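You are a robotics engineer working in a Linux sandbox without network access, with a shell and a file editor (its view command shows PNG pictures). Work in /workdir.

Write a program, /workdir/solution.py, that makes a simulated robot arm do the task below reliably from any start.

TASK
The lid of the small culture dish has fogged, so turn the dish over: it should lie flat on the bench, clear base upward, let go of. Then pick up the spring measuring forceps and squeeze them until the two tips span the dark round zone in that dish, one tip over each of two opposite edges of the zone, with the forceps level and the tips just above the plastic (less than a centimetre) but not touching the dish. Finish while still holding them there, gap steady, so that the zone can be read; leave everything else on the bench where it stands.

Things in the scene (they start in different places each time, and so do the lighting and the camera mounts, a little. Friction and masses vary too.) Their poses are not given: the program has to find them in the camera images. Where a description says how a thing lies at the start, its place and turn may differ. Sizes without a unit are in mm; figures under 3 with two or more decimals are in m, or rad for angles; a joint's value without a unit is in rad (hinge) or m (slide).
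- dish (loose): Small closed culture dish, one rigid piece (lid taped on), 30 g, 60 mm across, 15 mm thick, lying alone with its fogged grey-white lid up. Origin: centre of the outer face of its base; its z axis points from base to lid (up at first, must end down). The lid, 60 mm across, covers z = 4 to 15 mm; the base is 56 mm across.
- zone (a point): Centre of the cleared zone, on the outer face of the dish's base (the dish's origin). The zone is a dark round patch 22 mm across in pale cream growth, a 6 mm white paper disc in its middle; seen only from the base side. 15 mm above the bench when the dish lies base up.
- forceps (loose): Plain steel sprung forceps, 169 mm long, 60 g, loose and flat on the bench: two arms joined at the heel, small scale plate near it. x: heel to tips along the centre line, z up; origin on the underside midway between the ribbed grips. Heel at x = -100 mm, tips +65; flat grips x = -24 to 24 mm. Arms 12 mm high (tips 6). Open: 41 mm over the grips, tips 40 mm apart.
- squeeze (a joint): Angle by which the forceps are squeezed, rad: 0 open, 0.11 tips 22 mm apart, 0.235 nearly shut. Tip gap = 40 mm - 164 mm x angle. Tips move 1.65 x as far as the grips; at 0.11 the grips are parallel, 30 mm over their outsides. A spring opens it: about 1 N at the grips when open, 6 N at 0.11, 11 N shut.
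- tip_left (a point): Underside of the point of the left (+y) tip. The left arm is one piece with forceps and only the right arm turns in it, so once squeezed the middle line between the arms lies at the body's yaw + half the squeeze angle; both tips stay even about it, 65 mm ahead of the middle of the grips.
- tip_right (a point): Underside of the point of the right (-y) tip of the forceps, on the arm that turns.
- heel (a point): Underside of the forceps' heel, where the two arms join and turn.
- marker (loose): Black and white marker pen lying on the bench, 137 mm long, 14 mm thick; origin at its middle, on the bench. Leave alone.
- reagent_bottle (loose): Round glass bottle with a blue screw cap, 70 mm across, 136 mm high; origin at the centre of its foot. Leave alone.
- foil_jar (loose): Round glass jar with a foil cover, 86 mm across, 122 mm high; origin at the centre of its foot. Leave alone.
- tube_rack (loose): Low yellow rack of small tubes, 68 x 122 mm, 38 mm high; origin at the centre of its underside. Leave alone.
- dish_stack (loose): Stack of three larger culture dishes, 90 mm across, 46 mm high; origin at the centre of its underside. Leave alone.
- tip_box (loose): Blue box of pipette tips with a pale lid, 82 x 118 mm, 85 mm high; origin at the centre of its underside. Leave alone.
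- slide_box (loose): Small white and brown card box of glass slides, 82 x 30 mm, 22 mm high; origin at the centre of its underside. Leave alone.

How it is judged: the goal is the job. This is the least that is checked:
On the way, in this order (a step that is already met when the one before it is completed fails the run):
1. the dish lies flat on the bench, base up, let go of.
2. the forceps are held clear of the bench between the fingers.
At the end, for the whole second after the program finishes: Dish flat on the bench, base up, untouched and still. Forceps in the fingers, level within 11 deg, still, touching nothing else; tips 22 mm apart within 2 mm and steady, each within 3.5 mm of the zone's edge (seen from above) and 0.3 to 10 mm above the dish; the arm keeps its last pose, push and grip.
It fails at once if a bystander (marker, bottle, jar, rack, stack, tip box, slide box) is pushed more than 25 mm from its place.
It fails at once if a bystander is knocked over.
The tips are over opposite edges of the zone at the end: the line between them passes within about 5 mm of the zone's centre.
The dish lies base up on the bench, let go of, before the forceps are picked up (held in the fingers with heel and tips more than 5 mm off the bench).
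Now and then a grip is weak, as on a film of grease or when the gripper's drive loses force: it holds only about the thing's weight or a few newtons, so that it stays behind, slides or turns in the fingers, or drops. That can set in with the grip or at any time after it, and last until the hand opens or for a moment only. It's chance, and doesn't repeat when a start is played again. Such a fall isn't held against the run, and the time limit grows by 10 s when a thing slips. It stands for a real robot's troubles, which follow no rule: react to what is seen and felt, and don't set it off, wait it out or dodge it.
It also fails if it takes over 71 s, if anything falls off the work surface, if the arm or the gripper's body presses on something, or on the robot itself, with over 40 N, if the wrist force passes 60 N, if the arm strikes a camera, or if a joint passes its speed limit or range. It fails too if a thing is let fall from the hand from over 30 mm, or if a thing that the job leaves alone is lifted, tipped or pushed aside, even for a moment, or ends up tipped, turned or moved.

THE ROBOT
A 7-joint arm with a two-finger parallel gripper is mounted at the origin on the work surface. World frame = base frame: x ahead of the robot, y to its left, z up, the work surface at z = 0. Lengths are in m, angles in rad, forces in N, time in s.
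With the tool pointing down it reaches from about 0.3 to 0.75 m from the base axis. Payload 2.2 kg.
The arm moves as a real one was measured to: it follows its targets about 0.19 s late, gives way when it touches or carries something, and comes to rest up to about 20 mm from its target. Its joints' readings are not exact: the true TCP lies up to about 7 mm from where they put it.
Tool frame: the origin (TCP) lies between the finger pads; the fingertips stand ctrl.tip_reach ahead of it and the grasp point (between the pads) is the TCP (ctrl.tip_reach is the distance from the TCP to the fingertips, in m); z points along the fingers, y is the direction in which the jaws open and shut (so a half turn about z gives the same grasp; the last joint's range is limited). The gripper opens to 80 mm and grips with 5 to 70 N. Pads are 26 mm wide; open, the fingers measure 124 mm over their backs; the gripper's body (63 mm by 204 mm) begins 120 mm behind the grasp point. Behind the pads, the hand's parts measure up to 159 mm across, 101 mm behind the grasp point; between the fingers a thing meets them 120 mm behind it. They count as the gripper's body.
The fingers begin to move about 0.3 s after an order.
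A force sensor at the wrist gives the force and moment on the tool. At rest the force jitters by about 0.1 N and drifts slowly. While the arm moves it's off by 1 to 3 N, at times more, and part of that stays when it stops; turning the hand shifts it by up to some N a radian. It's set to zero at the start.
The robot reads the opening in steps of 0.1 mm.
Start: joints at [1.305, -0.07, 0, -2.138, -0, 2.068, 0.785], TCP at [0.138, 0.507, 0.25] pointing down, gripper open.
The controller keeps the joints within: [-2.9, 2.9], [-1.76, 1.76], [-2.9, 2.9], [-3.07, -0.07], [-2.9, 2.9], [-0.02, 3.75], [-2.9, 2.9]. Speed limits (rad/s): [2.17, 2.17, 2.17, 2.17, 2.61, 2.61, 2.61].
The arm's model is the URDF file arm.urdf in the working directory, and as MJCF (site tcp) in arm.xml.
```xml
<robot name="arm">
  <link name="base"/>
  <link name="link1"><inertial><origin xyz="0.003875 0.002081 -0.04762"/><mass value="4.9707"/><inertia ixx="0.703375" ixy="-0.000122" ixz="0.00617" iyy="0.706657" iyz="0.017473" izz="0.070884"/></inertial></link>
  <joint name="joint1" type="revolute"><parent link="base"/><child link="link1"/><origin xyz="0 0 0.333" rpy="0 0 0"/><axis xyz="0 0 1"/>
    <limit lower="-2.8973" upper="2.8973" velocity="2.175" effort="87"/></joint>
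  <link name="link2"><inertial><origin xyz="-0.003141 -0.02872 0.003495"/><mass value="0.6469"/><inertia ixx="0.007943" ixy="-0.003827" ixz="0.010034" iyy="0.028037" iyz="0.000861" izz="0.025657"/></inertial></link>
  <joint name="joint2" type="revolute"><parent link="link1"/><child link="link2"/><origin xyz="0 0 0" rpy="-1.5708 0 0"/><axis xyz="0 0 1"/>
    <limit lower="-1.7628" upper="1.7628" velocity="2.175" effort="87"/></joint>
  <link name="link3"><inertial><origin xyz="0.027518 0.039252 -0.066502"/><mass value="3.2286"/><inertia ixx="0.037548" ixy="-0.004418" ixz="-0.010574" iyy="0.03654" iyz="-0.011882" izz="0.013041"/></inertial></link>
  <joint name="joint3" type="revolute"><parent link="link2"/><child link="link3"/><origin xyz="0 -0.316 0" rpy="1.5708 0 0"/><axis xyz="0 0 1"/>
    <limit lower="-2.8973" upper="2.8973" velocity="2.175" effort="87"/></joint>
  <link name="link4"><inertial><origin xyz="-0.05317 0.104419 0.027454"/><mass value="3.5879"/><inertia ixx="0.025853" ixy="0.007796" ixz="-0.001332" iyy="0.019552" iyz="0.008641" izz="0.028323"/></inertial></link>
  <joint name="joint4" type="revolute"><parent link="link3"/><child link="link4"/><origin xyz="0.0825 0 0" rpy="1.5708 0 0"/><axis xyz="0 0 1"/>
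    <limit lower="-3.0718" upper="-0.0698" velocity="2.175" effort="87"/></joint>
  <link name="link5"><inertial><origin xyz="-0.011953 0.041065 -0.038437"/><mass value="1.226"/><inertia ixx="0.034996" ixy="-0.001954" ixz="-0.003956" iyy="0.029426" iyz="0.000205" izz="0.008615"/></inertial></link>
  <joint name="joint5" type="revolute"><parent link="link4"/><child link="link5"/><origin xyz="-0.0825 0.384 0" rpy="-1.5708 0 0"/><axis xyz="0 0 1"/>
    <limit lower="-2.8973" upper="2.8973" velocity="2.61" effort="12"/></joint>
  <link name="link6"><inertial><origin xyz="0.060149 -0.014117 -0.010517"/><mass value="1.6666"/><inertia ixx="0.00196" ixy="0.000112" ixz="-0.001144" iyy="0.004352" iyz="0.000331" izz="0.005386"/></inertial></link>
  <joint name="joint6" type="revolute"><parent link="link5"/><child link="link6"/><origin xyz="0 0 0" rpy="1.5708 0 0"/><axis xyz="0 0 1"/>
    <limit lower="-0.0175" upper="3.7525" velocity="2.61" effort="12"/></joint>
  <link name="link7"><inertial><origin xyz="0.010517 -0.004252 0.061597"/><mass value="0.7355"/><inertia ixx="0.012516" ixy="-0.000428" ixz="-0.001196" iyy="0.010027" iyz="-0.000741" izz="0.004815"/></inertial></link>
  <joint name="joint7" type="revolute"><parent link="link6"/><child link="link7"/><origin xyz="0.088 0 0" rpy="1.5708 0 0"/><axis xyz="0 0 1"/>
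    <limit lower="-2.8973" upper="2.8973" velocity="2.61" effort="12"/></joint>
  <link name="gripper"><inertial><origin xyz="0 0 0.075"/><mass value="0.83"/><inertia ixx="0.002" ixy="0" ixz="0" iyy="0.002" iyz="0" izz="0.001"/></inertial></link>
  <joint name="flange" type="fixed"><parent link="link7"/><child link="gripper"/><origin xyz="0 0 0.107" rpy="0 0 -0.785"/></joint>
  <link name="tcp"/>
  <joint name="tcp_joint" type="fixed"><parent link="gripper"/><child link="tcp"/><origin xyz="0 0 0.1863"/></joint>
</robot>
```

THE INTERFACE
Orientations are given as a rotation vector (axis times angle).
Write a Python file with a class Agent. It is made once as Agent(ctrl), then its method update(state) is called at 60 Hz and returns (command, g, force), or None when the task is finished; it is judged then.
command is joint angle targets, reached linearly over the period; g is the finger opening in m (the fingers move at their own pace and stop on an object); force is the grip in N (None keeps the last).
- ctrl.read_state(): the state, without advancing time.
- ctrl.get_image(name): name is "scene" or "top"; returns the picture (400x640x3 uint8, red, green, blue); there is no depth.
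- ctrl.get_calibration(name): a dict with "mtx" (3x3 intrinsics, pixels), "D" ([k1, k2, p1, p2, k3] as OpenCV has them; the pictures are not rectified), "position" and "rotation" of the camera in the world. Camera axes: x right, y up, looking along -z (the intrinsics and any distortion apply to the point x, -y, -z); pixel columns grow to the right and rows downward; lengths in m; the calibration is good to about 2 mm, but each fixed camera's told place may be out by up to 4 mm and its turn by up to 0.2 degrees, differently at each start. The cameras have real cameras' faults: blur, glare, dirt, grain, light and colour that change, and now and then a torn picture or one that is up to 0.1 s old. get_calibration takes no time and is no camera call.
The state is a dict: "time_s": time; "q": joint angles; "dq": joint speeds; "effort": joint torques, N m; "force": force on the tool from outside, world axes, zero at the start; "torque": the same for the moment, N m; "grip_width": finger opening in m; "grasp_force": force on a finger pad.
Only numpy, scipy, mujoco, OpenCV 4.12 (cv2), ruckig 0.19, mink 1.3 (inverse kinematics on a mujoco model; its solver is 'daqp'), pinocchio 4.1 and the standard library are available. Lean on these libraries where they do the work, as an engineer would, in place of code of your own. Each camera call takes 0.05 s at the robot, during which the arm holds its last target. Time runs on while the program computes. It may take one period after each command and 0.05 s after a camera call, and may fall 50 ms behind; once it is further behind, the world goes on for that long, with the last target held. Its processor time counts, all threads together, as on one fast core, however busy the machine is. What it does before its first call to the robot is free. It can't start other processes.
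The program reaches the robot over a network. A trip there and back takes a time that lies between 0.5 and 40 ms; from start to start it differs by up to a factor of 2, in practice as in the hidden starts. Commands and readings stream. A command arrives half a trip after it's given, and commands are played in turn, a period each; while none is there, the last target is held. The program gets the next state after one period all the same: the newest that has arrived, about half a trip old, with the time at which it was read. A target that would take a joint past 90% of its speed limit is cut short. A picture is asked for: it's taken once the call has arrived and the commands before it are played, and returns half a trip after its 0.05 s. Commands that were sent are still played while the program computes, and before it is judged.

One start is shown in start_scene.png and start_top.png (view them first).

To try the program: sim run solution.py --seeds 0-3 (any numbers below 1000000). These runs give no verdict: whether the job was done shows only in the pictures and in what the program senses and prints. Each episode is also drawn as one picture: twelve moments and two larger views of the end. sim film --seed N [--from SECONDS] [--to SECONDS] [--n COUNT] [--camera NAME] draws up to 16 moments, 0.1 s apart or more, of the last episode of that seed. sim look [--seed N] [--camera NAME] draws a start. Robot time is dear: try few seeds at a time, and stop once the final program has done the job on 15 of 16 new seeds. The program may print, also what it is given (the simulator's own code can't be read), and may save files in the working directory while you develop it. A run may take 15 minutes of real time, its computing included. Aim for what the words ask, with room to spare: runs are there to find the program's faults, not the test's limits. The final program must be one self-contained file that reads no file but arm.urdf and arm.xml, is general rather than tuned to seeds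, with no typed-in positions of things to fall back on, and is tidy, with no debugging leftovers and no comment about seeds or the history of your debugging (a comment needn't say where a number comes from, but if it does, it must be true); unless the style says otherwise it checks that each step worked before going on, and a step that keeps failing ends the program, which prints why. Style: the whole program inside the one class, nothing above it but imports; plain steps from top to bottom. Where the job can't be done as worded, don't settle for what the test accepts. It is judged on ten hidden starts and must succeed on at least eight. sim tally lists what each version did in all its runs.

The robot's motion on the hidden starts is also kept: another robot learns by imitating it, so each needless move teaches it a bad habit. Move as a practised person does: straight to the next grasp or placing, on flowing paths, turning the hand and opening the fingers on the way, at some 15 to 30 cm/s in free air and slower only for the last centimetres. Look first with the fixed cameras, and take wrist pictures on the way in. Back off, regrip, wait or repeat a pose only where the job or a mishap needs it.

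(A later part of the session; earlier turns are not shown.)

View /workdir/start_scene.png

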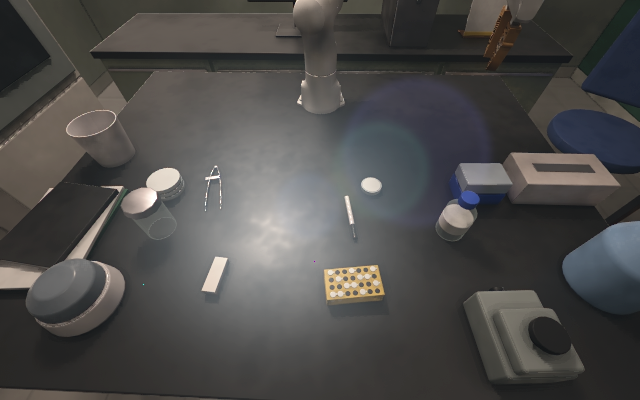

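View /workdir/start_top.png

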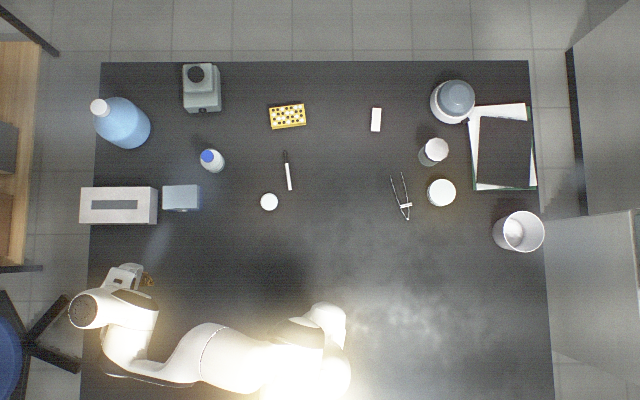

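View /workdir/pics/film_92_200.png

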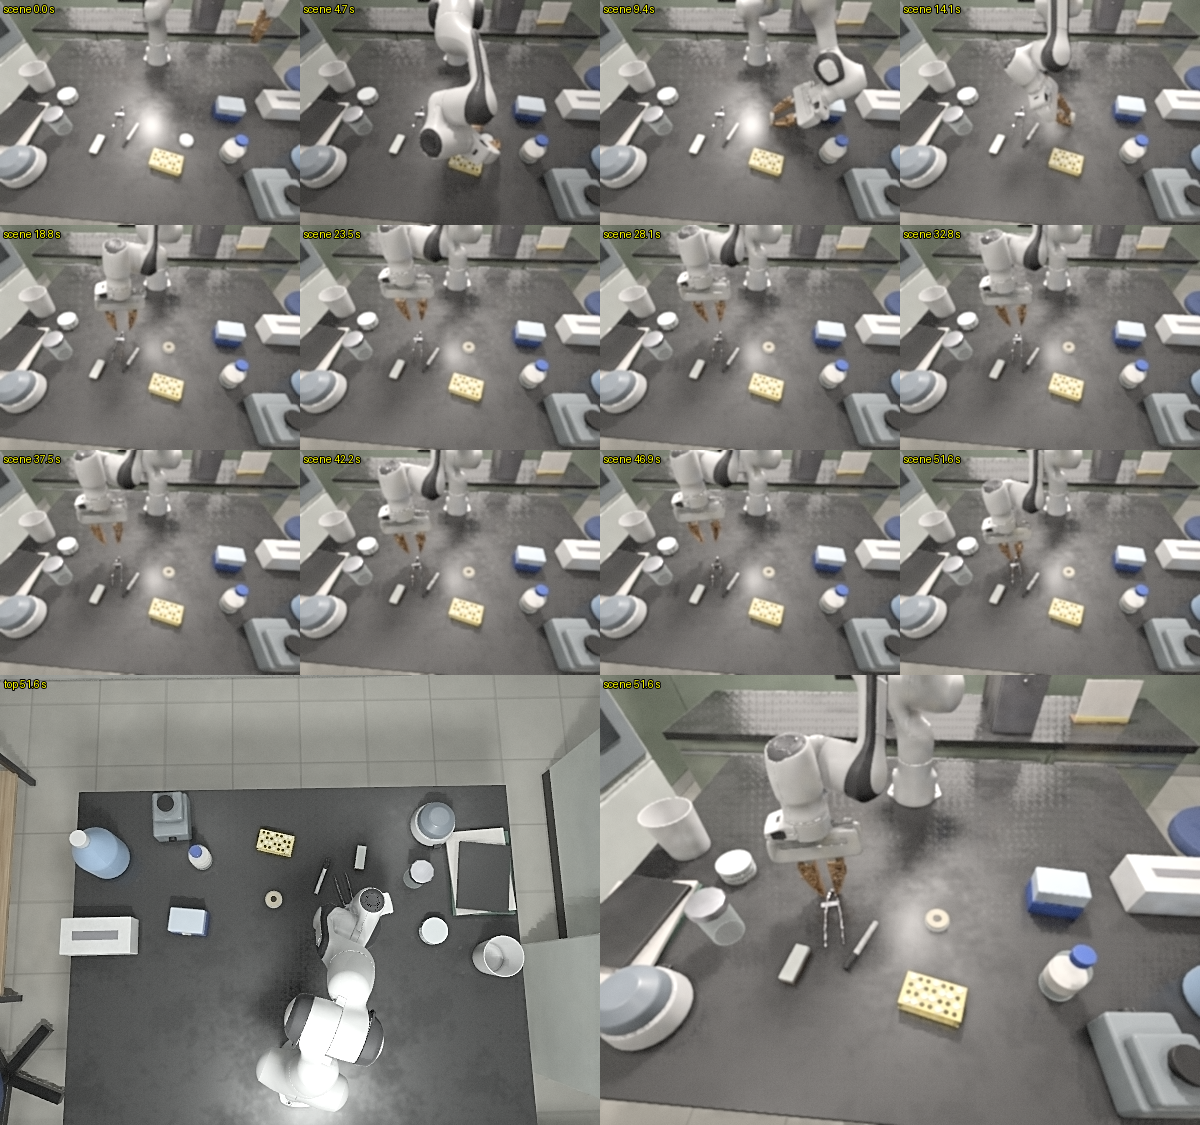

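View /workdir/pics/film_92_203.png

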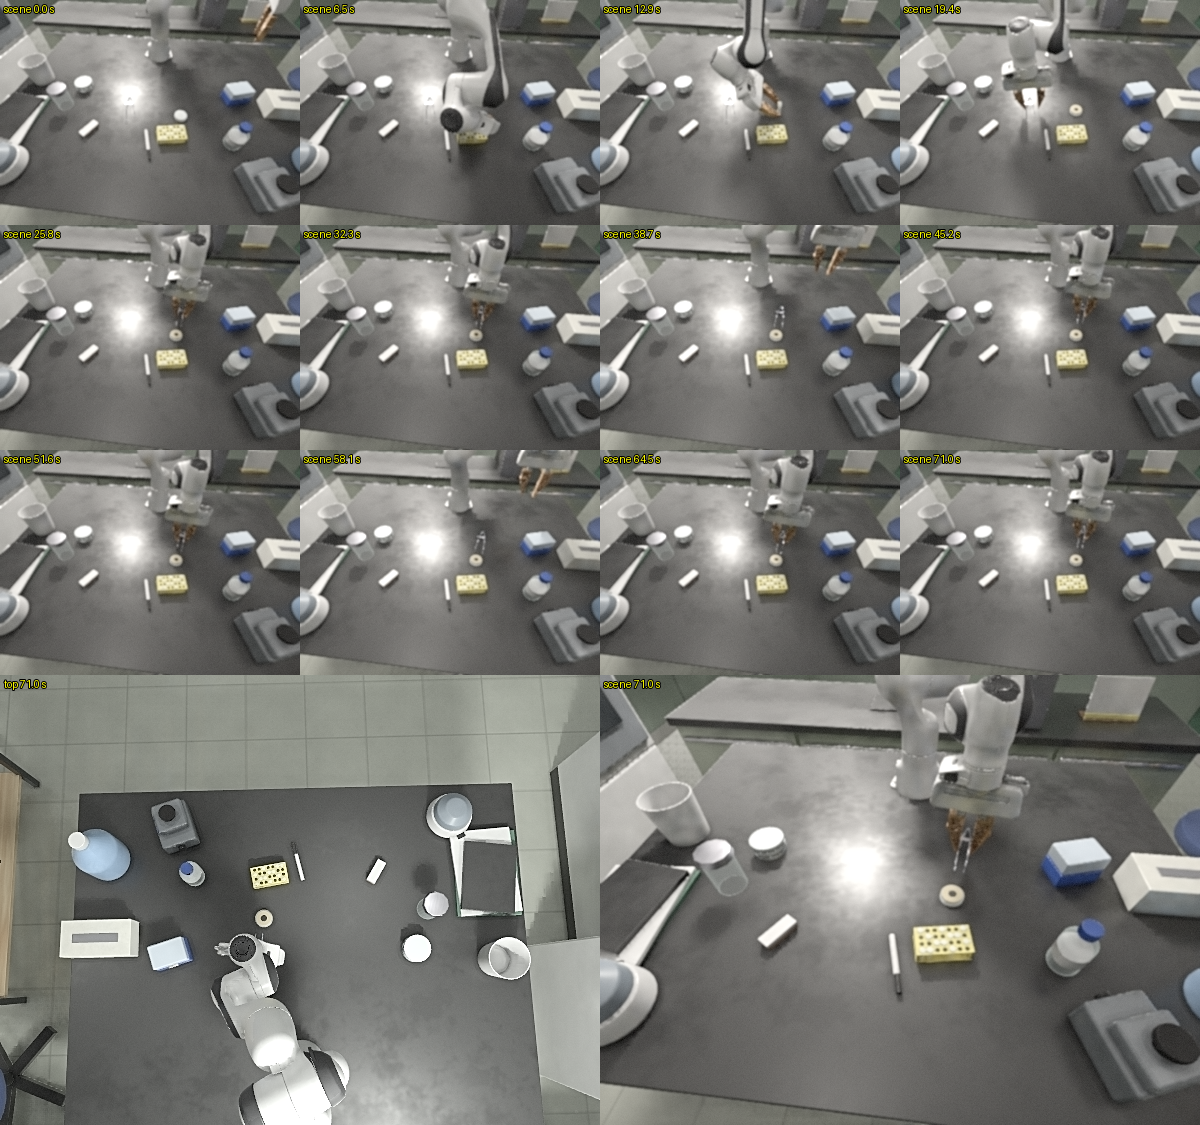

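```bash
cd /workdir && sed -n 278,640p solution.py
```

```bash
cd /workdir && cat off.py util.py fin.py; python - <<'E'
import pickle,glob,os
for f in sorted(glob.glob('logs/*.pkl'),key=os.path.getmtime)[-8:]:
    d=pickle.load(open(f,'rb')); print(f,d['log'][-1][0]['time_s'],len(d['pics']))
E
```

```text
        for look in range(4):
            yield from self.settle()
            picture = self.look(4, ("scene",))["scene"]
            seen, _, shows_zone = self.fit_dish(picture, "scene", centre, "base up")
            if look == 0 and not shows_zone:
                return None
            if look == 0 or (shows_zone and np.linalg.norm(seen - centre) > 0.0025):  # the first, clear view is the best
                centre = seen
            tips, seated = self.fit_held_forceps(picture, centre)
            yield from self.wait(0.05)
            if not seated or not self.squeeze_is_right() or np.ptp(self.pad_forces) > 0.15:
                return None
            miss, point = centre - tips, self.felt_hand()[0]
            if np.hypot(miss @ ahead / 0.002, miss @ across / 0.0013) < 1 and abs(point[2] - height) < 0.0015:
                return np.linalg.norm(miss)
            yield from self.move(self.hand_pose(point[:2] + miss, height, self.pose[3]), 0.08)
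        return None

    def reseat_forceps(self, zone, heading):
        """Lays the forceps flat on the bench short of the dish and grips them afresh."""
        place = zone - (self.TIPS_AHEAD + self.RADIUS + 0.025) * self.direction(heading)
        yield from self.travel(self.hand_pose(place, self.bench + self.PINCH, heading + self.half_turn),
                               leave=0.01 * (self.pose[2] < self.bench + 0.025), arc=0.005, arrive=0.03, creep=0.014)
        yield from self.set_fingers(self.TIGHT_OPEN)
        if self.state["grasp_force"] < self.PAD_TOUCH:
            touched = yield from self.follow(self.creep_path(self.pose, 0.03), feel_from=0)
            if not touched:
                raise self.Mishap("the fingers did not reach the bench beside the forceps")
        yield from self.squeeze_forceps()

    def back_off_and_look(self, mishap):
        """Takes the arm out of the cameras' way and returns fresh pictures."""
        print(f"Looking again: {mishap}.")
        if self.gap in (self.DISH_SHUT, self.SQUEEZED):
            yield from self.set_fingers(self.OPEN if self.gap == self.DISH_SHUT else self.TIGHT_OPEN)
        bearing = np.copysign(1.15, self.state["q"][0])
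        aside = self.hand_pose(0.4 * self.direction(bearing), 0.2, np.clip(self.pose[3], bearing - 1.4, bearing + 3.0))
        yield from self.travel(aside, leave=0.05, arc=0, arrive=0)
        yield from self.wait(0.25)
        return self.look(3)

    # ------------------------------------------------------------------ moving

    def wait(self, seconds):
        for _ in range(round(seconds / self.DT)):
            yield

    def settle(self):
        yield from self.wait(self.DELAY * self.DT)
        for _ in range(40):
            if np.linalg.norm(self.felt_hand()[0] - self.pose[:3]) < 0.001 and np.abs(self.state["dq"]).max() < 0.01:
                return
            yield

    def set_fingers(self, gap, force=None):
        """Orders an opening and waits until the fingers have stopped."""
        self.gap, self.force, self.load = gap, force or self.force, None
        yield from self.wait(0.42)
        widths = []
        while len(widths) < 6 or (np.ptp(widths[-6:]) > 0.0002 and len(widths) < 90):
            widths.append(self.state["grip_width"])
            yield

    def move(self, goal, speed=0.28):
        """Moves the pinch point straight to a pose."""
        shares = self.progress(self.pose, goal, speed)
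        yield from self.follow(self.pose + np.outer(shares, goal - self.pose))

    def travel(self, goal, leave=0.015, arc=0.025, arrive=0.02, creep=0.0, gap=None):
        """Rises, crosses and sinks in one flowing move, only as high as the things on the way need.

        The first `leave` and the last `arrive` of height are straight up and down. With `creep`,
        that last stretch is slow and ends at the first touch; returns whether there was one.
        """
        start = self.pose
        leave = np.clip(0.1 - start[2], 0, leave)
        lowest = max(start[2] + leave + arc * (leave > 0), goal[2] + arrive + arc) + 1e-4
        shares = self.progress(start, goal, 0.26)
        options = []
        for extra in (0, 0.02, 0.045, 0.08, 0.13) if arc else (0,):
            apex = lowest + extra
            rise = self.profile(apex - start[2], 0.18, 0.7)
            for sinking, steeper in ((0.17, 0), (0.17, 0.6 * extra), (0.08, 0)):
                sink = self.profile(apex - goal[2] - creep, sinking, 3 * sinking, self.CREEP * (creep > 0))
                cross_at = np.searchsorted(rise, leave + steeper * (self.load == "forceps"))
                sink_at = max(len(rise), cross_at + len(shares) - np.searchsorted(sink, apex - goal[2] - arrive - steeper))
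                ticks = np.arange(sink_at + len(sink))
                path = start + np.outer(np.interp(ticks - cross_at, range(len(shares)), shares, left=0), goal - start)
                path[:, 2] = (start[2] + np.interp(ticks, range(len(rise)), rise)
                              - np.interp(ticks - sink_at, range(len(sink)), sink, left=0))
                crowding = self.crowding(path[::6], self.load, gap or self.gap).sum()
                length = np.linalg.norm(np.diff(path[:, :3], axis=0), axis=1).sum()
                options.append((crowding + 12 * length + 0.5 * len(path) * self.DT, path))
        path = min(options, key=lambda option: option[0])[1]
        if not creep:
            return (yield from self.follow(path, gap=gap))
        feel_from = np.nonzero(path[:, 2] >= min(goal[2] + arrive, path[:, 2].max()))[0][-1]
        return (yield from self.follow(np.r_[path, self.creep_path(path[-1], creep + 0.013)], feel_from))

    def creep_path(self, pose, depth):
        step = self.CREEP * self.DT
        return pose - np.outer(np.arange(step, depth, step), [0, 0, 1, 0, 0, 0])

    def follow(self, path, feel_from=np.inf, gap=None):
        """Plays a path, a pose per period. Stops at a touch, and brakes if the load is lost."""
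        pushes, heights = [], []
        for tick, pose in enumerate(path):
            self.aim(pose)
            yield
            if gap and tick == len(path) // 3:
                self.gap = gap
            pushes.append(self.state["force"][2])
            heights.append(self.felt_hand()[0][2])
            if self.load and self.state["grasp_force"] < 0.3 and self.state["grip_width"] < self.gap + 0.002:
                for index in tick + np.cumsum(np.linspace(1, 0, 20)):
                    self.aim([np.interp(index, range(len(path)), column) for column in path.T])
                    yield
                raise self.Mishap(f"the {self.load} slipped out of the fingers")
            if tick > 30 and np.linalg.norm(self.state["force"]) > 20:
                self.stay_at(self.felt_hand()[0])
                raise self.Mishap("the hand ran into something")
            if tick >= max(feel_from, 8):
                push = np.mean(pushes[-3:]) - np.median(pushes[-40:-6])
                stalled = heights[-6] - heights[-1] < 2 * self.CREEP * self.DT and heights[-1] > pose[2] + 0.003
                pads_touch = not self.load and self.state["grasp_force"] > self.PAD_TOUCH
                if pads_touch or push > 7.0 or (stalled and push > 1.5):
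                    self.stay_at(np.r_[pose[:2], heights[-1]])
                    return True
        return False

    def profile(self, distance, speed, acceleration, end_speed=0.0):
        """Distance covered, period by period, in a jerk-limited move."""
        request, motion = ruckig.InputParameter(1), ruckig.Trajectory(1)
        request.current_position, request.target_position = [0.0], [max(distance, 1e-6)]
        request.target_velocity, request.max_velocity = [end_speed], [speed]
        request.max_acceleration, request.max_jerk = [acceleration], [6 * acceleration]
        ruckig.Ruckig(1).calculate(request, motion)
        return np.array([motion.at_time(t)[0][0] for t in np.arange(motion.duration, 0, -self.DT)[::-1]])

    def progress(self, start, goal, speed):
        """Share of the way covered, period by period, within the hand's and the joints' working speeds."""
        joints = self.joints_along(start, goal, self.q)
        seconds = (np.abs(np.diff(joints, axis=0)) / [1.1, 1.1, 1.1, 1.1, 1.7, 1.7, 1.7]).max(1)
        distance, leaning = np.linalg.norm(goal[:3] - start[:3]), np.linalg.norm(goal[4:] - start[4:])
        seconds = np.maximum(seconds, max(distance / speed, leaning, 0.02) / 10)
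        times = np.r_[0, np.cumsum(gaussian_filter1d(seconds, 1.0))]
        return CubicSpline(times, np.linspace(0, 1, 11), bc_type="natural")(self.profile(times[-1], 1.0, 2.2))

    def joints_along(self, start, goal, q):
        """The joint angles at eleven even stages of a straight move."""
        joints = [q]
        for pose in np.linspace(start, goal, 11)[1:]:
            joints.append(self.solve(pose, joints[-1], 3))
        return np.array(joints)

    @staticmethod
    def direction(angle):
        return np.array([np.cos(angle), np.sin(angle)])

    def hand_pose(self, place, height, yaw, lean=0.0, roll=0.0):
        """The jaws close across the yaw direction; a positive lean points the fingers along it, a roll tips them about it."""
        return np.r_[place, height, yaw, lean * np.sin(yaw) + roll * np.cos(yaw), roll * np.sin(yaw) - lean * np.cos(yaw)]

    def hand_axes(self, pose):
        lean = Rotation.from_rotvec(pose[..., [4, 5, 5]] * [1, 1, 0])
        return (lean * Rotation.from_rotvec(pose[..., 3:4] * [0, 0, 1])).as_matrix() * [1, -1, -1]

    def felt_hand(self):
        """The pinch point and the tool's axes by the joint readings."""
        self.data.qpos[:] = self.state["q"]
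        mujoco.mj_kinematics(self.model, self.data)
        axes = self.data.site("tcp").xmat.reshape(3, 3).copy()
        return self.data.site("tcp").xpos + (self.ctrl.tip_reach - self.PINCH) * axes[:, 2], axes

    def solve(self, pose, q, rounds):
        axes = self.hand_axes(pose)
        tcp = pose[:3] - (self.ctrl.tip_reach - self.PINCH) * axes[:, 2]
        self.reach_task.set_target(mink.SE3.from_rotation_and_translation(mink.SO3.from_matrix(axes), tcp))
        self.config.update(q)
        for _ in range(rounds):
            step = mink.solve_ik(self.config, [self.reach_task, self.elbow_task], 1.0, "daqp", 1e-5)
            self.config.integrate_inplace(step, 1.0)
        return self.config.q.copy()

    def aim(self, pose):
        self.pose = np.array(pose)
        self.q = self.solve(self.pose, self.q, 2)

    def stay_at(self, point):
        self.aim(np.r_[point, self.pose[3:]])
        self.history = [self.q] * len(self.history)

    def servo(self):
        """Joint targets that make the soft arm follow self.q: they lead it by the torque that the move needs."""
        self.history = self.history[1:] + [self.q]
        speed = (self.history[-1] - self.history[-2]) / self.DT
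        acceleration = (self.history[-1] - 2 * self.history[-2] + self.history[-3]) / self.DT ** 2
        error = self.history[-1 - self.DELAY] - self.state["q"]

        self.data.qpos[:] = self.q
        mujoco.mj_forward(self.model, self.data)
        hand, jacobian, inertial = self.data.body("gripper"), np.zeros((6, 7)), np.zeros(7)
        mujoco.mj_jacBody(self.model, self.data, jacobian[:3], jacobian[3:], hand.id)
        mujoco.mj_mulM(self.model, self.data, inertial, np.clip(acceleration, -5, 5))
        stiffness = np.diag(self.STIFFNESS) + jacobian.T * self.FLANGE_STIFFNESS @ jacobian
        damping = np.diag(self.DAMPING) + jacobian.T * self.FLANGE_DAMPING @ jacobian
        weight = np.r_[0, 0, self.EXTRA_WEIGHT, np.cross(hand.xmat.reshape(3, 3) @ self.EXTRA_MOMENT, [0, 0, 1])]

        # Feedback fades out at speed, where the uncertain network delay would pass for an error.
        calm = np.exp(-np.abs(self.history[-1] - self.history[0]).max() / 0.04)
        self.trim += self.DT * (4.0 * calm * stiffness @ error - (1 - calm) * self.trim)
        self.trim = np.clip(self.trim, -0.6 * self.FRICTION, 0.6 * self.FRICTION)
        friction = 0.88 * self.FRICTION * np.tanh(speed / 0.004 + calm * error / 0.001)
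        torque = damping @ speed + inertial + jacobian.T @ weight + friction + self.trim
        return self.q + np.linalg.solve(stiffness, torque) + 0.4 * calm * error

    # ------------------------------------------------------------------ keeping clear of the other things

    def map_obstacles(self, forceps, forceps_in_the_way):
        """Distance maps to the low things, the rack and the tall things, from the first top picture."""
        plan = cv2.GaussianBlur(self.plan_view(self.first_views["top"], "top", 0.0).astype(np.uint8), (0, 0), 1.0)
        edges = cv2.morphologyEx(plan, cv2.MORPH_GRADIENT, np.ones((3, 3))).max(2)
        level = np.percentile(edges, 99)
        red, green, blue = cv2.split((np.float32(plan) - cv2.medianBlur(plan, 81)) / np.float32(level))
        lighter = np.maximum.reduce([red, green, blue])
        bright, yellow = lighter > 0.45, np.minimum(red, green) > blue + 0.15

        def patches(mask, narrowest, margin):
            discs = [cv2.getStructuringElement(cv2.MORPH_ELLIPSE, (round(size / self.CELL) | 1,) * 2)
                     for size in (narrowest, 2 * margin)]
            return cv2.dilate(cv2.morphologyEx(np.uint8(mask), cv2.MORPH_OPEN, discs[0]), discs[1])

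        low = patches(bright | ((lighter > 0.08) & (edges > max(0.15 * level, 2.5 * np.median(edges)))), 0.006, 0.003)
        rack = patches(cv2.morphologyEx(np.uint8(yellow & bright), cv2.MORPH_CLOSE, np.ones((7, 7))), 0.04, 0.008)
        tall = patches(bright & ~yellow, 0.044, 0.01) | patches(blue - red > 0.3, 0.025, 0.018)

        # The marker's black end hardly shows on the bench, so a slim white bar is taken to go on at both ends.
        for contour in cv2.findContours(np.uint8(bright), cv2.RETR_EXTERNAL, cv2.CHAIN_APPROX_SIMPLE)[0]:
            middle, size, angle = cv2.minAreaRect(contour)
            if min(size) * self.CELL < 0.024 and 0.06 < max(size) * self.CELL < 0.11:
                size = np.array(size) + (np.array(size) == max(size)) * 0.1 / self.CELL
                cv2.fillConvexPoly(low, np.int32(cv2.boxPoints((middle, tuple(size), angle))), 1)

        parts = self.forceps_parts(*forceps["top"], 0.0, forceps["heading"])
        outline = cv2.convexHull(np.int32(self.to_cell(np.concatenate([part.reshape(-1, 3) for part in parts])[:, :2])))
        cv2.fillConvexPoly(low, outline, int(forceps_in_the_way))
        cv2.polylines(low, [outline], True, int(forceps_in_the_way), 1 if forceps_in_the_way else 7)
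        self.obstacles = []
        for height, mask in ((0.022, low), (0.04, rack), (0.14, tall)):
            cv2.circle(mask, np.int32(self.to_cell(self.first_dish)), round(0.048 / self.CELL), 0, -1)
            mask[int(self.to_cell(np.array([0.26, 0.0]))[1]):] = 0  # the robot itself
            self.obstacles.append((height, cv2.distanceTransform(1 - mask, cv2.DIST_L2, 5) * self.CELL))

    def crowding(self, poses, load=None, gap=OPEN, body=True):
        """Per pose, a cost that grows as the hand or its load comes within 25 mm of an obstacle."""
        balls = [(0, side * (gap / 2 + out), -back, radius) for side in (1, -1)
                 for out, back, radius in ((0.003, 0, 0.012), (0.012, 0.04, 0.016), (0.02, 0.085, 0.022))]
        if body:
            balls += [(0, y, -0.158, 0.036) for y in (-0.07, -0.025, 0.025, 0.07)]
            balls += [(0, 0, -back, 0.055) for back in (0.23, 0.30, 0.37)]
        if load == "dish":
            balls += [(0, 0, 0, 0.035)]
        if load == "forceps":
            balls += [(x, 0, 0, 0.014) for x in (-0.085, -0.045, 0.045, 0.085)]
        balls, poses = np.array(balls), np.array(poses)
        centres = poses[:, None, :3] + np.einsum("nij,bj->nbi", self.hand_axes(poses), balls[:, :3])
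        eye, cost = self.cameras["top"]["position"], 0
        for height, distances in self.obstacles:
            room = np.inf
            for z in (np.minimum(centres[..., 2:], height), height):
                seen_at = eye[:2] + (centres[..., :2] - eye[:2]) * eye[2] / (eye[2] - z)
                room = np.minimum(room, self.sample(distances, self.to_cell(seen_at)))
            room = np.hypot(room, np.maximum(centres[..., 2] - height, 0)) - balls[:, 3]
            cost = cost + (np.maximum(1 - room / 0.025, 0) ** 2).max(1)
        return cost

    def choose_station(self, dish):
        """A clear spot near the dish, out of the glare, where the wrist can lean both ways with ease."""
        spots = np.array([(x, y) for x in np.arange(0.455, 0.6, 0.015) for y in np.arange(-0.18, 0.181, 0.02)])
        cost = np.linalg.norm(spots - dish, axis=1) + 1.5 * np.abs(spots[:, 0] - 0.485)
        uses = (0, np.pi / 2, self.LEAN, "dish"), (0, np.pi / 2, -self.LEAN, "dish"), (0.1, 0, 0, "forceps")
        for back, yaw, lean, load in uses:
            poses = np.c_[spots - [back, 0], np.tile(self.hand_pose((0, 0), 0.015, yaw, lean)[2:], (len(spots), 1))]
            cost += 2 * self.crowding(poses, load)
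        pixels = self.project("scene", np.c_[spots - [0.06, 0], np.zeros(len(spots))]).astype(int)
        glare = cv2.blur(self.first_views["scene"].mean(2), (25, 45))[pixels[:, 1], pixels[:, 0]]
        return spots[np.argmin(cost + np.maximum(glare - 110, 0) / 250)]

    def choose_dish_grasp(self, dish, station):
        """Yaw and lean side of the clearest sideways grasp from which the arm can turn the dish with ease."""
        bearing, options = np.arctan2(dish[1], dish[0]), []
        for side in (1, -1):
            for outward in np.radians([-45, -30, -15, 0, 15, 30, 45]):
                yaw = bearing + np.pi / 2 - side * outward
                pose = self.hand_pose(dish, self.CORNER, yaw, side * self.LEAN)
                effort = 0.15 * abs(yaw - np.pi / 2) + 0.05 * abs(outward) - 0.6 * side * dish[1]
                options.append((self.crowding([pose])[0] + effort, yaw, side, pose))
        for _, yaw, side, pose in sorted(options, key=lambda option: option[0]):
            there = self.joints_along(self.pose, pose, self.q)
            onward = self.joints_along(pose, self.hand_pose(station, self.RADIUS, np.pi / 2, -side * self.LEAN), there[-1])
            joints = np.r_[there, onward]
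            # Stay off the joint limits, the stretched elbow and the straight wrist (joint 6 at pi).
            margin = np.abs(joints[..., None] - self.model.jnt_range).min()
            if margin > 0.1 and joints[:, 3].max() < -0.75 and joints[:, 5].max() < 2.8:
                return yaw, side
        raise self.Mishap("the dish is out of reach")

    def choose_forceps_grasp(self, place, yaw):
        """Opening and roll: upright, or narrower and tipped away from something tall."""
        grasps = [(self.FORCEPS_OPEN, 0.0), (self.TIGHT_OPEN, self.TIGHT_ROLL), (self.TIGHT_OPEN, -self.TIGHT_ROLL)]
        costs = [self.crowding([self.hand_pose(place, self.PINCH, yaw, roll=roll)], gap=gap, body=False)[0]
                 + 0.7 * (roll != 0) for gap, roll in grasps]
        return grasps[np.argmin(costs)]

    def may_be_propped(self, forceps, dish):
        """Whether fallen forceps lie across the dish or another thing."""
        ahead = self.direction(forceps["heading"])
        line = forceps["top"] + np.outer(np.linspace(-0.09, self.TIPS_AHEAD, 18), ahead)
        room = self.sample(self.obstacles[0][1], self.to_cell(line)[None])
        return room.min() < 0.012 or np.linalg.norm(line - dish["top"], axis=1).min() < self.RADIUS + 0.02

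    def choose_heading(self, zone):
        """Points the forceps at the scene camera if there is room: it then sees both arms and the plate."""
        facing = np.arctan2(*(self.cameras["scene"]["position"][:2] - zone)[::-1])
        headings = facing + np.radians([0, 15, -15, 30, -30, 50, -50, 75, -75])
        poses = np.array([self.hand_pose(zone - 0.11 * self.direction(h), 0.02, h) for h in headings])
        too_near_the_base = np.maximum(0.34 - np.linalg.norm(poses[:, :2], axis=1), 0)
        cost = self.crowding(poses, "forceps", self.FORCEPS_OPEN) + np.abs(headings - facing) + 100 * too_near_the_base
        return headings[np.argmin(cost)]

    def choose_half_turn(self, forceps, heading):
        """Which way round to hold the forceps, for the least turning within the last joint's range."""
        bearing = np.arctan2(*self.place_of(forceps)[::-1])

        def cost(turn):
            last_joint = np.pi / 4 - turn + np.array([bearing - forceps["heading"], 0.3 - heading, -0.3 - heading])
            return abs(forceps["heading"] + turn - self.pose[3]) + 100 * max(np.abs(last_joint).max() - 2.7, 0)
        return min((0.0, np.pi, -np.pi), key=cost)

    # ------------------------------------------------------------------ seeing

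    def look(self, count, names=("top", "scene")):
        return {name: np.float32(np.median([self.ctrl.get_image(name) for _ in range(count)], axis=0)) for name in names}

    def place_of(self, thing):
        """Where the joint readings put a thing: each camera's sighting, less its offset, weighted by trust."""
        return np.average([thing[name] - self.offsets[name] for name in self.cameras], axis=0,
                          weights=[thing["trust"][name] for name in self.cameras])

    def find_fingers(self, names, thing):
        """Learns the cameras' offsets from where they see the fingers, just before a grasp."""
        yield from self.wait(0.2)
        views = self.look(1, names)
        for name in views:
            offset, match = self.hand_offset(views[name], name)
            if match > 0.7 and np.linalg.norm(offset) < 0.02:
                self.offsets[name] = offset
                thing["trust"][name] *= 1 + 150 * (match - 0.7) ** 2
        place = self.place_of(thing)
        self.offsets = {name: thing[name] - place for name in self.cameras}

    def hand_offset(self, picture, name):
        """Where the orange fingers are seen, minus where the joint readings put them, and the match."""
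```

```text
from util import *
import solution,time,sys,os
class C:
    tip_reach=.019
    def __init__(s,d): s.d=d; s.i=0
    def get_calibration(s,n): return dict(s.d[n+'_cal'])
    def get_image(s,n): s.i+=1; return s.d[n][s.i%len(s.d[n])]
    def read_state(s): return dict(q=np.array([1.305,-0.0677,0,-2.1447,0,2.0675,.785]))
if __name__=='__main__':
  np.set_printoptions(precision=4,suppress=True,linewidth=200); o=[]
  ks=range(*map(int,sys.argv[1:]))
  for k in ks:
    a=solution.Agent(C(load(k))); t=[time.time()]; a.first_views=v=a.look(3); t+=[time.time()]; d=a.find_dish(v,a.spot_flat_dish(v),('lid up',)); t+=[time.time()]; f=a.find_forceps(v,d); t+=[time.time()]; a.map_obstacles(d,f,True); st=a.choose_station(a.place_of(d)); t+=[time.time()]; yaw,side=a.choose_dish_grasp(a.place_of(d)); t+=[time.time()]
    ob=a.obstacles; a.map_obstacles(d,f,False); a.note=lambda *x:print(k,round(np.degrees(yaw)),side,st,*x,end=' '); print(a.choose_forceps_grasp(a.place_of(f),f['heading'])); a.obstacles=ob
    im=a.plan_view(v['top'],'top',0).astype(np.uint8); im[a.obstacles[0][1]==0,1]=255; im[a.obstacles[2][1]==0,0]=255; im[a.obstacles[2][1]==0,1:]//=2
    im[a.obstacles[1][1]==0,2]=255
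    P=lambda p:tuple((a.to_cell(np.array(p))).astype(int))
    cv2.circle(im,P(st),10,(255,255,0)); cv2.line(im,P(d['top']),P(d['top']-side*.2*np.array([np.cos(yaw),np.sin(yaw)])),(0,0,255),1); cv2.line(im,P(f['top']),P(f['top']+.09*np.array([np.cos(f['heading']),np.sin(f['heading'])])),(255,0,255),1); o.append(im)
  cv2.imwrite('a.png',cv2.resize(np.vstack([np.hstack(o[i:i+6]) for i in range(0,len(o),6)])[...,::-1],None,fx=.9,fy=.9))
import numpy as np, cv2, pickle
from scipy.spatial.transform import Rotation as Rot
def load(k): return pickle.load(open('data/p%02d.pkl'%k,'rb'))
def proj(cal,P):
    R=Rot.from_rotvec(cal['rotation']).as_matrix()
    pc=(np.asarray(P)-cal['position'])@R*[1,-1,-1]
    x=pc[...,:2]/pc[...,2:]
    r2=(x**2).sum(-1,keepdims=True); D=cal['D']
    x=x*(1+D[0]*r2+D[1]*r2**2)
    K=cal['mtx']
    return x*[K[0,0],K[1,1]]+K[:2,2]
def ortho(img,cal,x0,x1,y0,y1,z,res):
    xs=np.arange(x1,x0,-res); ys=np.arange(y1,y0,-res)
    X,Y=np.meshgrid(xs,ys,indexing='ij')
    uv=proj(cal,np.stack([X,Y,np.full_like(X,z)],-1)).astype(np.float32)
    return cv2.remap(img,uv[...,0],uv[...,1],cv2.INTER_CUBIC)
import mujoco
M=mujoco.MjModel.from_xml_path('arm.xml'); Dd=mujoco.MjData(M)
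def fk(q):
    Dd.qpos[:]=q; mujoco.mj_kinematics(M,Dd); return Dd.site_xpos[0].copy(),Dd.site_xmat[0].reshape(3,3).copy()
def plot(rows,name,W=1600,H=220):
    out=[]
    cols=[(0,0,220),(0,150,0),(220,0,0),(0,160,200),(200,0,200),(160,160,0),(0,0,0)]
    for title,t,Y in rows:
        Y=np.asarray(Y).reshape(len(t),-1); im=np.full((H,W,3),255,np.uint8); lo,hi=Y.min(),Y.max(); hi+=1e-9
        fx=lambda t_:60+(t_-t[0])/(t[-1]-t[0])*(W-70); fy=lambda y:H-10-(y-lo)/(hi-lo)*(H-25)
        for s in range(int(t[0])+1,int(t[-1])+1):
            cv2.line(im,(int(fx(s)),0),(int(fx(s)),H),(225,225,225)); cv2.putText(im,str(s),(int(fx(s)),H-2),0,.35,(0,0,0))
        for y in list(np.linspace(lo,hi,5))+([0] if lo<0<hi else []):
            cv2.line(im,(60,int(fy(y))),(W,int(fy(y))),(215,215,215)); cv2.putText(im,'%.3g'%y,(0,int(fy(y))),0,.4,(0,0,0))
        for j in range(Y.shape[1]): cv2.polylines(im,[np.c_[fx(t),fy(Y[:,j])].astype(np.int32)],False,cols[j%7],1,cv2.LINE_AA)
        cv2.putText(im,title,(70,12),0,.45,(0,0,0)); out.append(im)
    cv2.imwrite(name,np.vstack(out))
from util import *
import glob,sys,os
o=[]
for f in sorted(glob.glob('logs/*.pkl'),key=os.path.getmtime)[-int(sys.argv[1]) if len(sys.argv)>1 else -8:]:
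  L=pickle.load(open(f,'rb')); P=[p for p in L['pics'] if list(p[2])==['scene']][-2:]
  col=[]
  for st,pose,v in P:
    cl=L['cams']['scene']; u,w=proj(cl,P[-1][1][:3]).astype(int); u0,v0=u-17,w-28
    col.append(cv2.resize(v['scene'][v0:v0+66,u0:u0+34],None,fx=7,fy=7,interpolation=cv2.INTER_CUBIC))
  if len(col)==2: o.append(np.vstack(col)); cv2.putText(o[-1],f[5:],(0,15),0,.5,(255,255,0))
cv2.imwrite('a.png',np.hstack(o)[...,::-1])
logs/246893.pkl 26.8417 6
logs/264761.pkl 25.7 6
logs/253801.pkl 27.6583 6
logs/258985.pkl 28.5167 6
logs/242832.pkl 26.8417 6
logs/245589.pkl 29.8333 6
logs/241841.pkl 26.7583 6
logs/271895.pkl 26.8667 6
```

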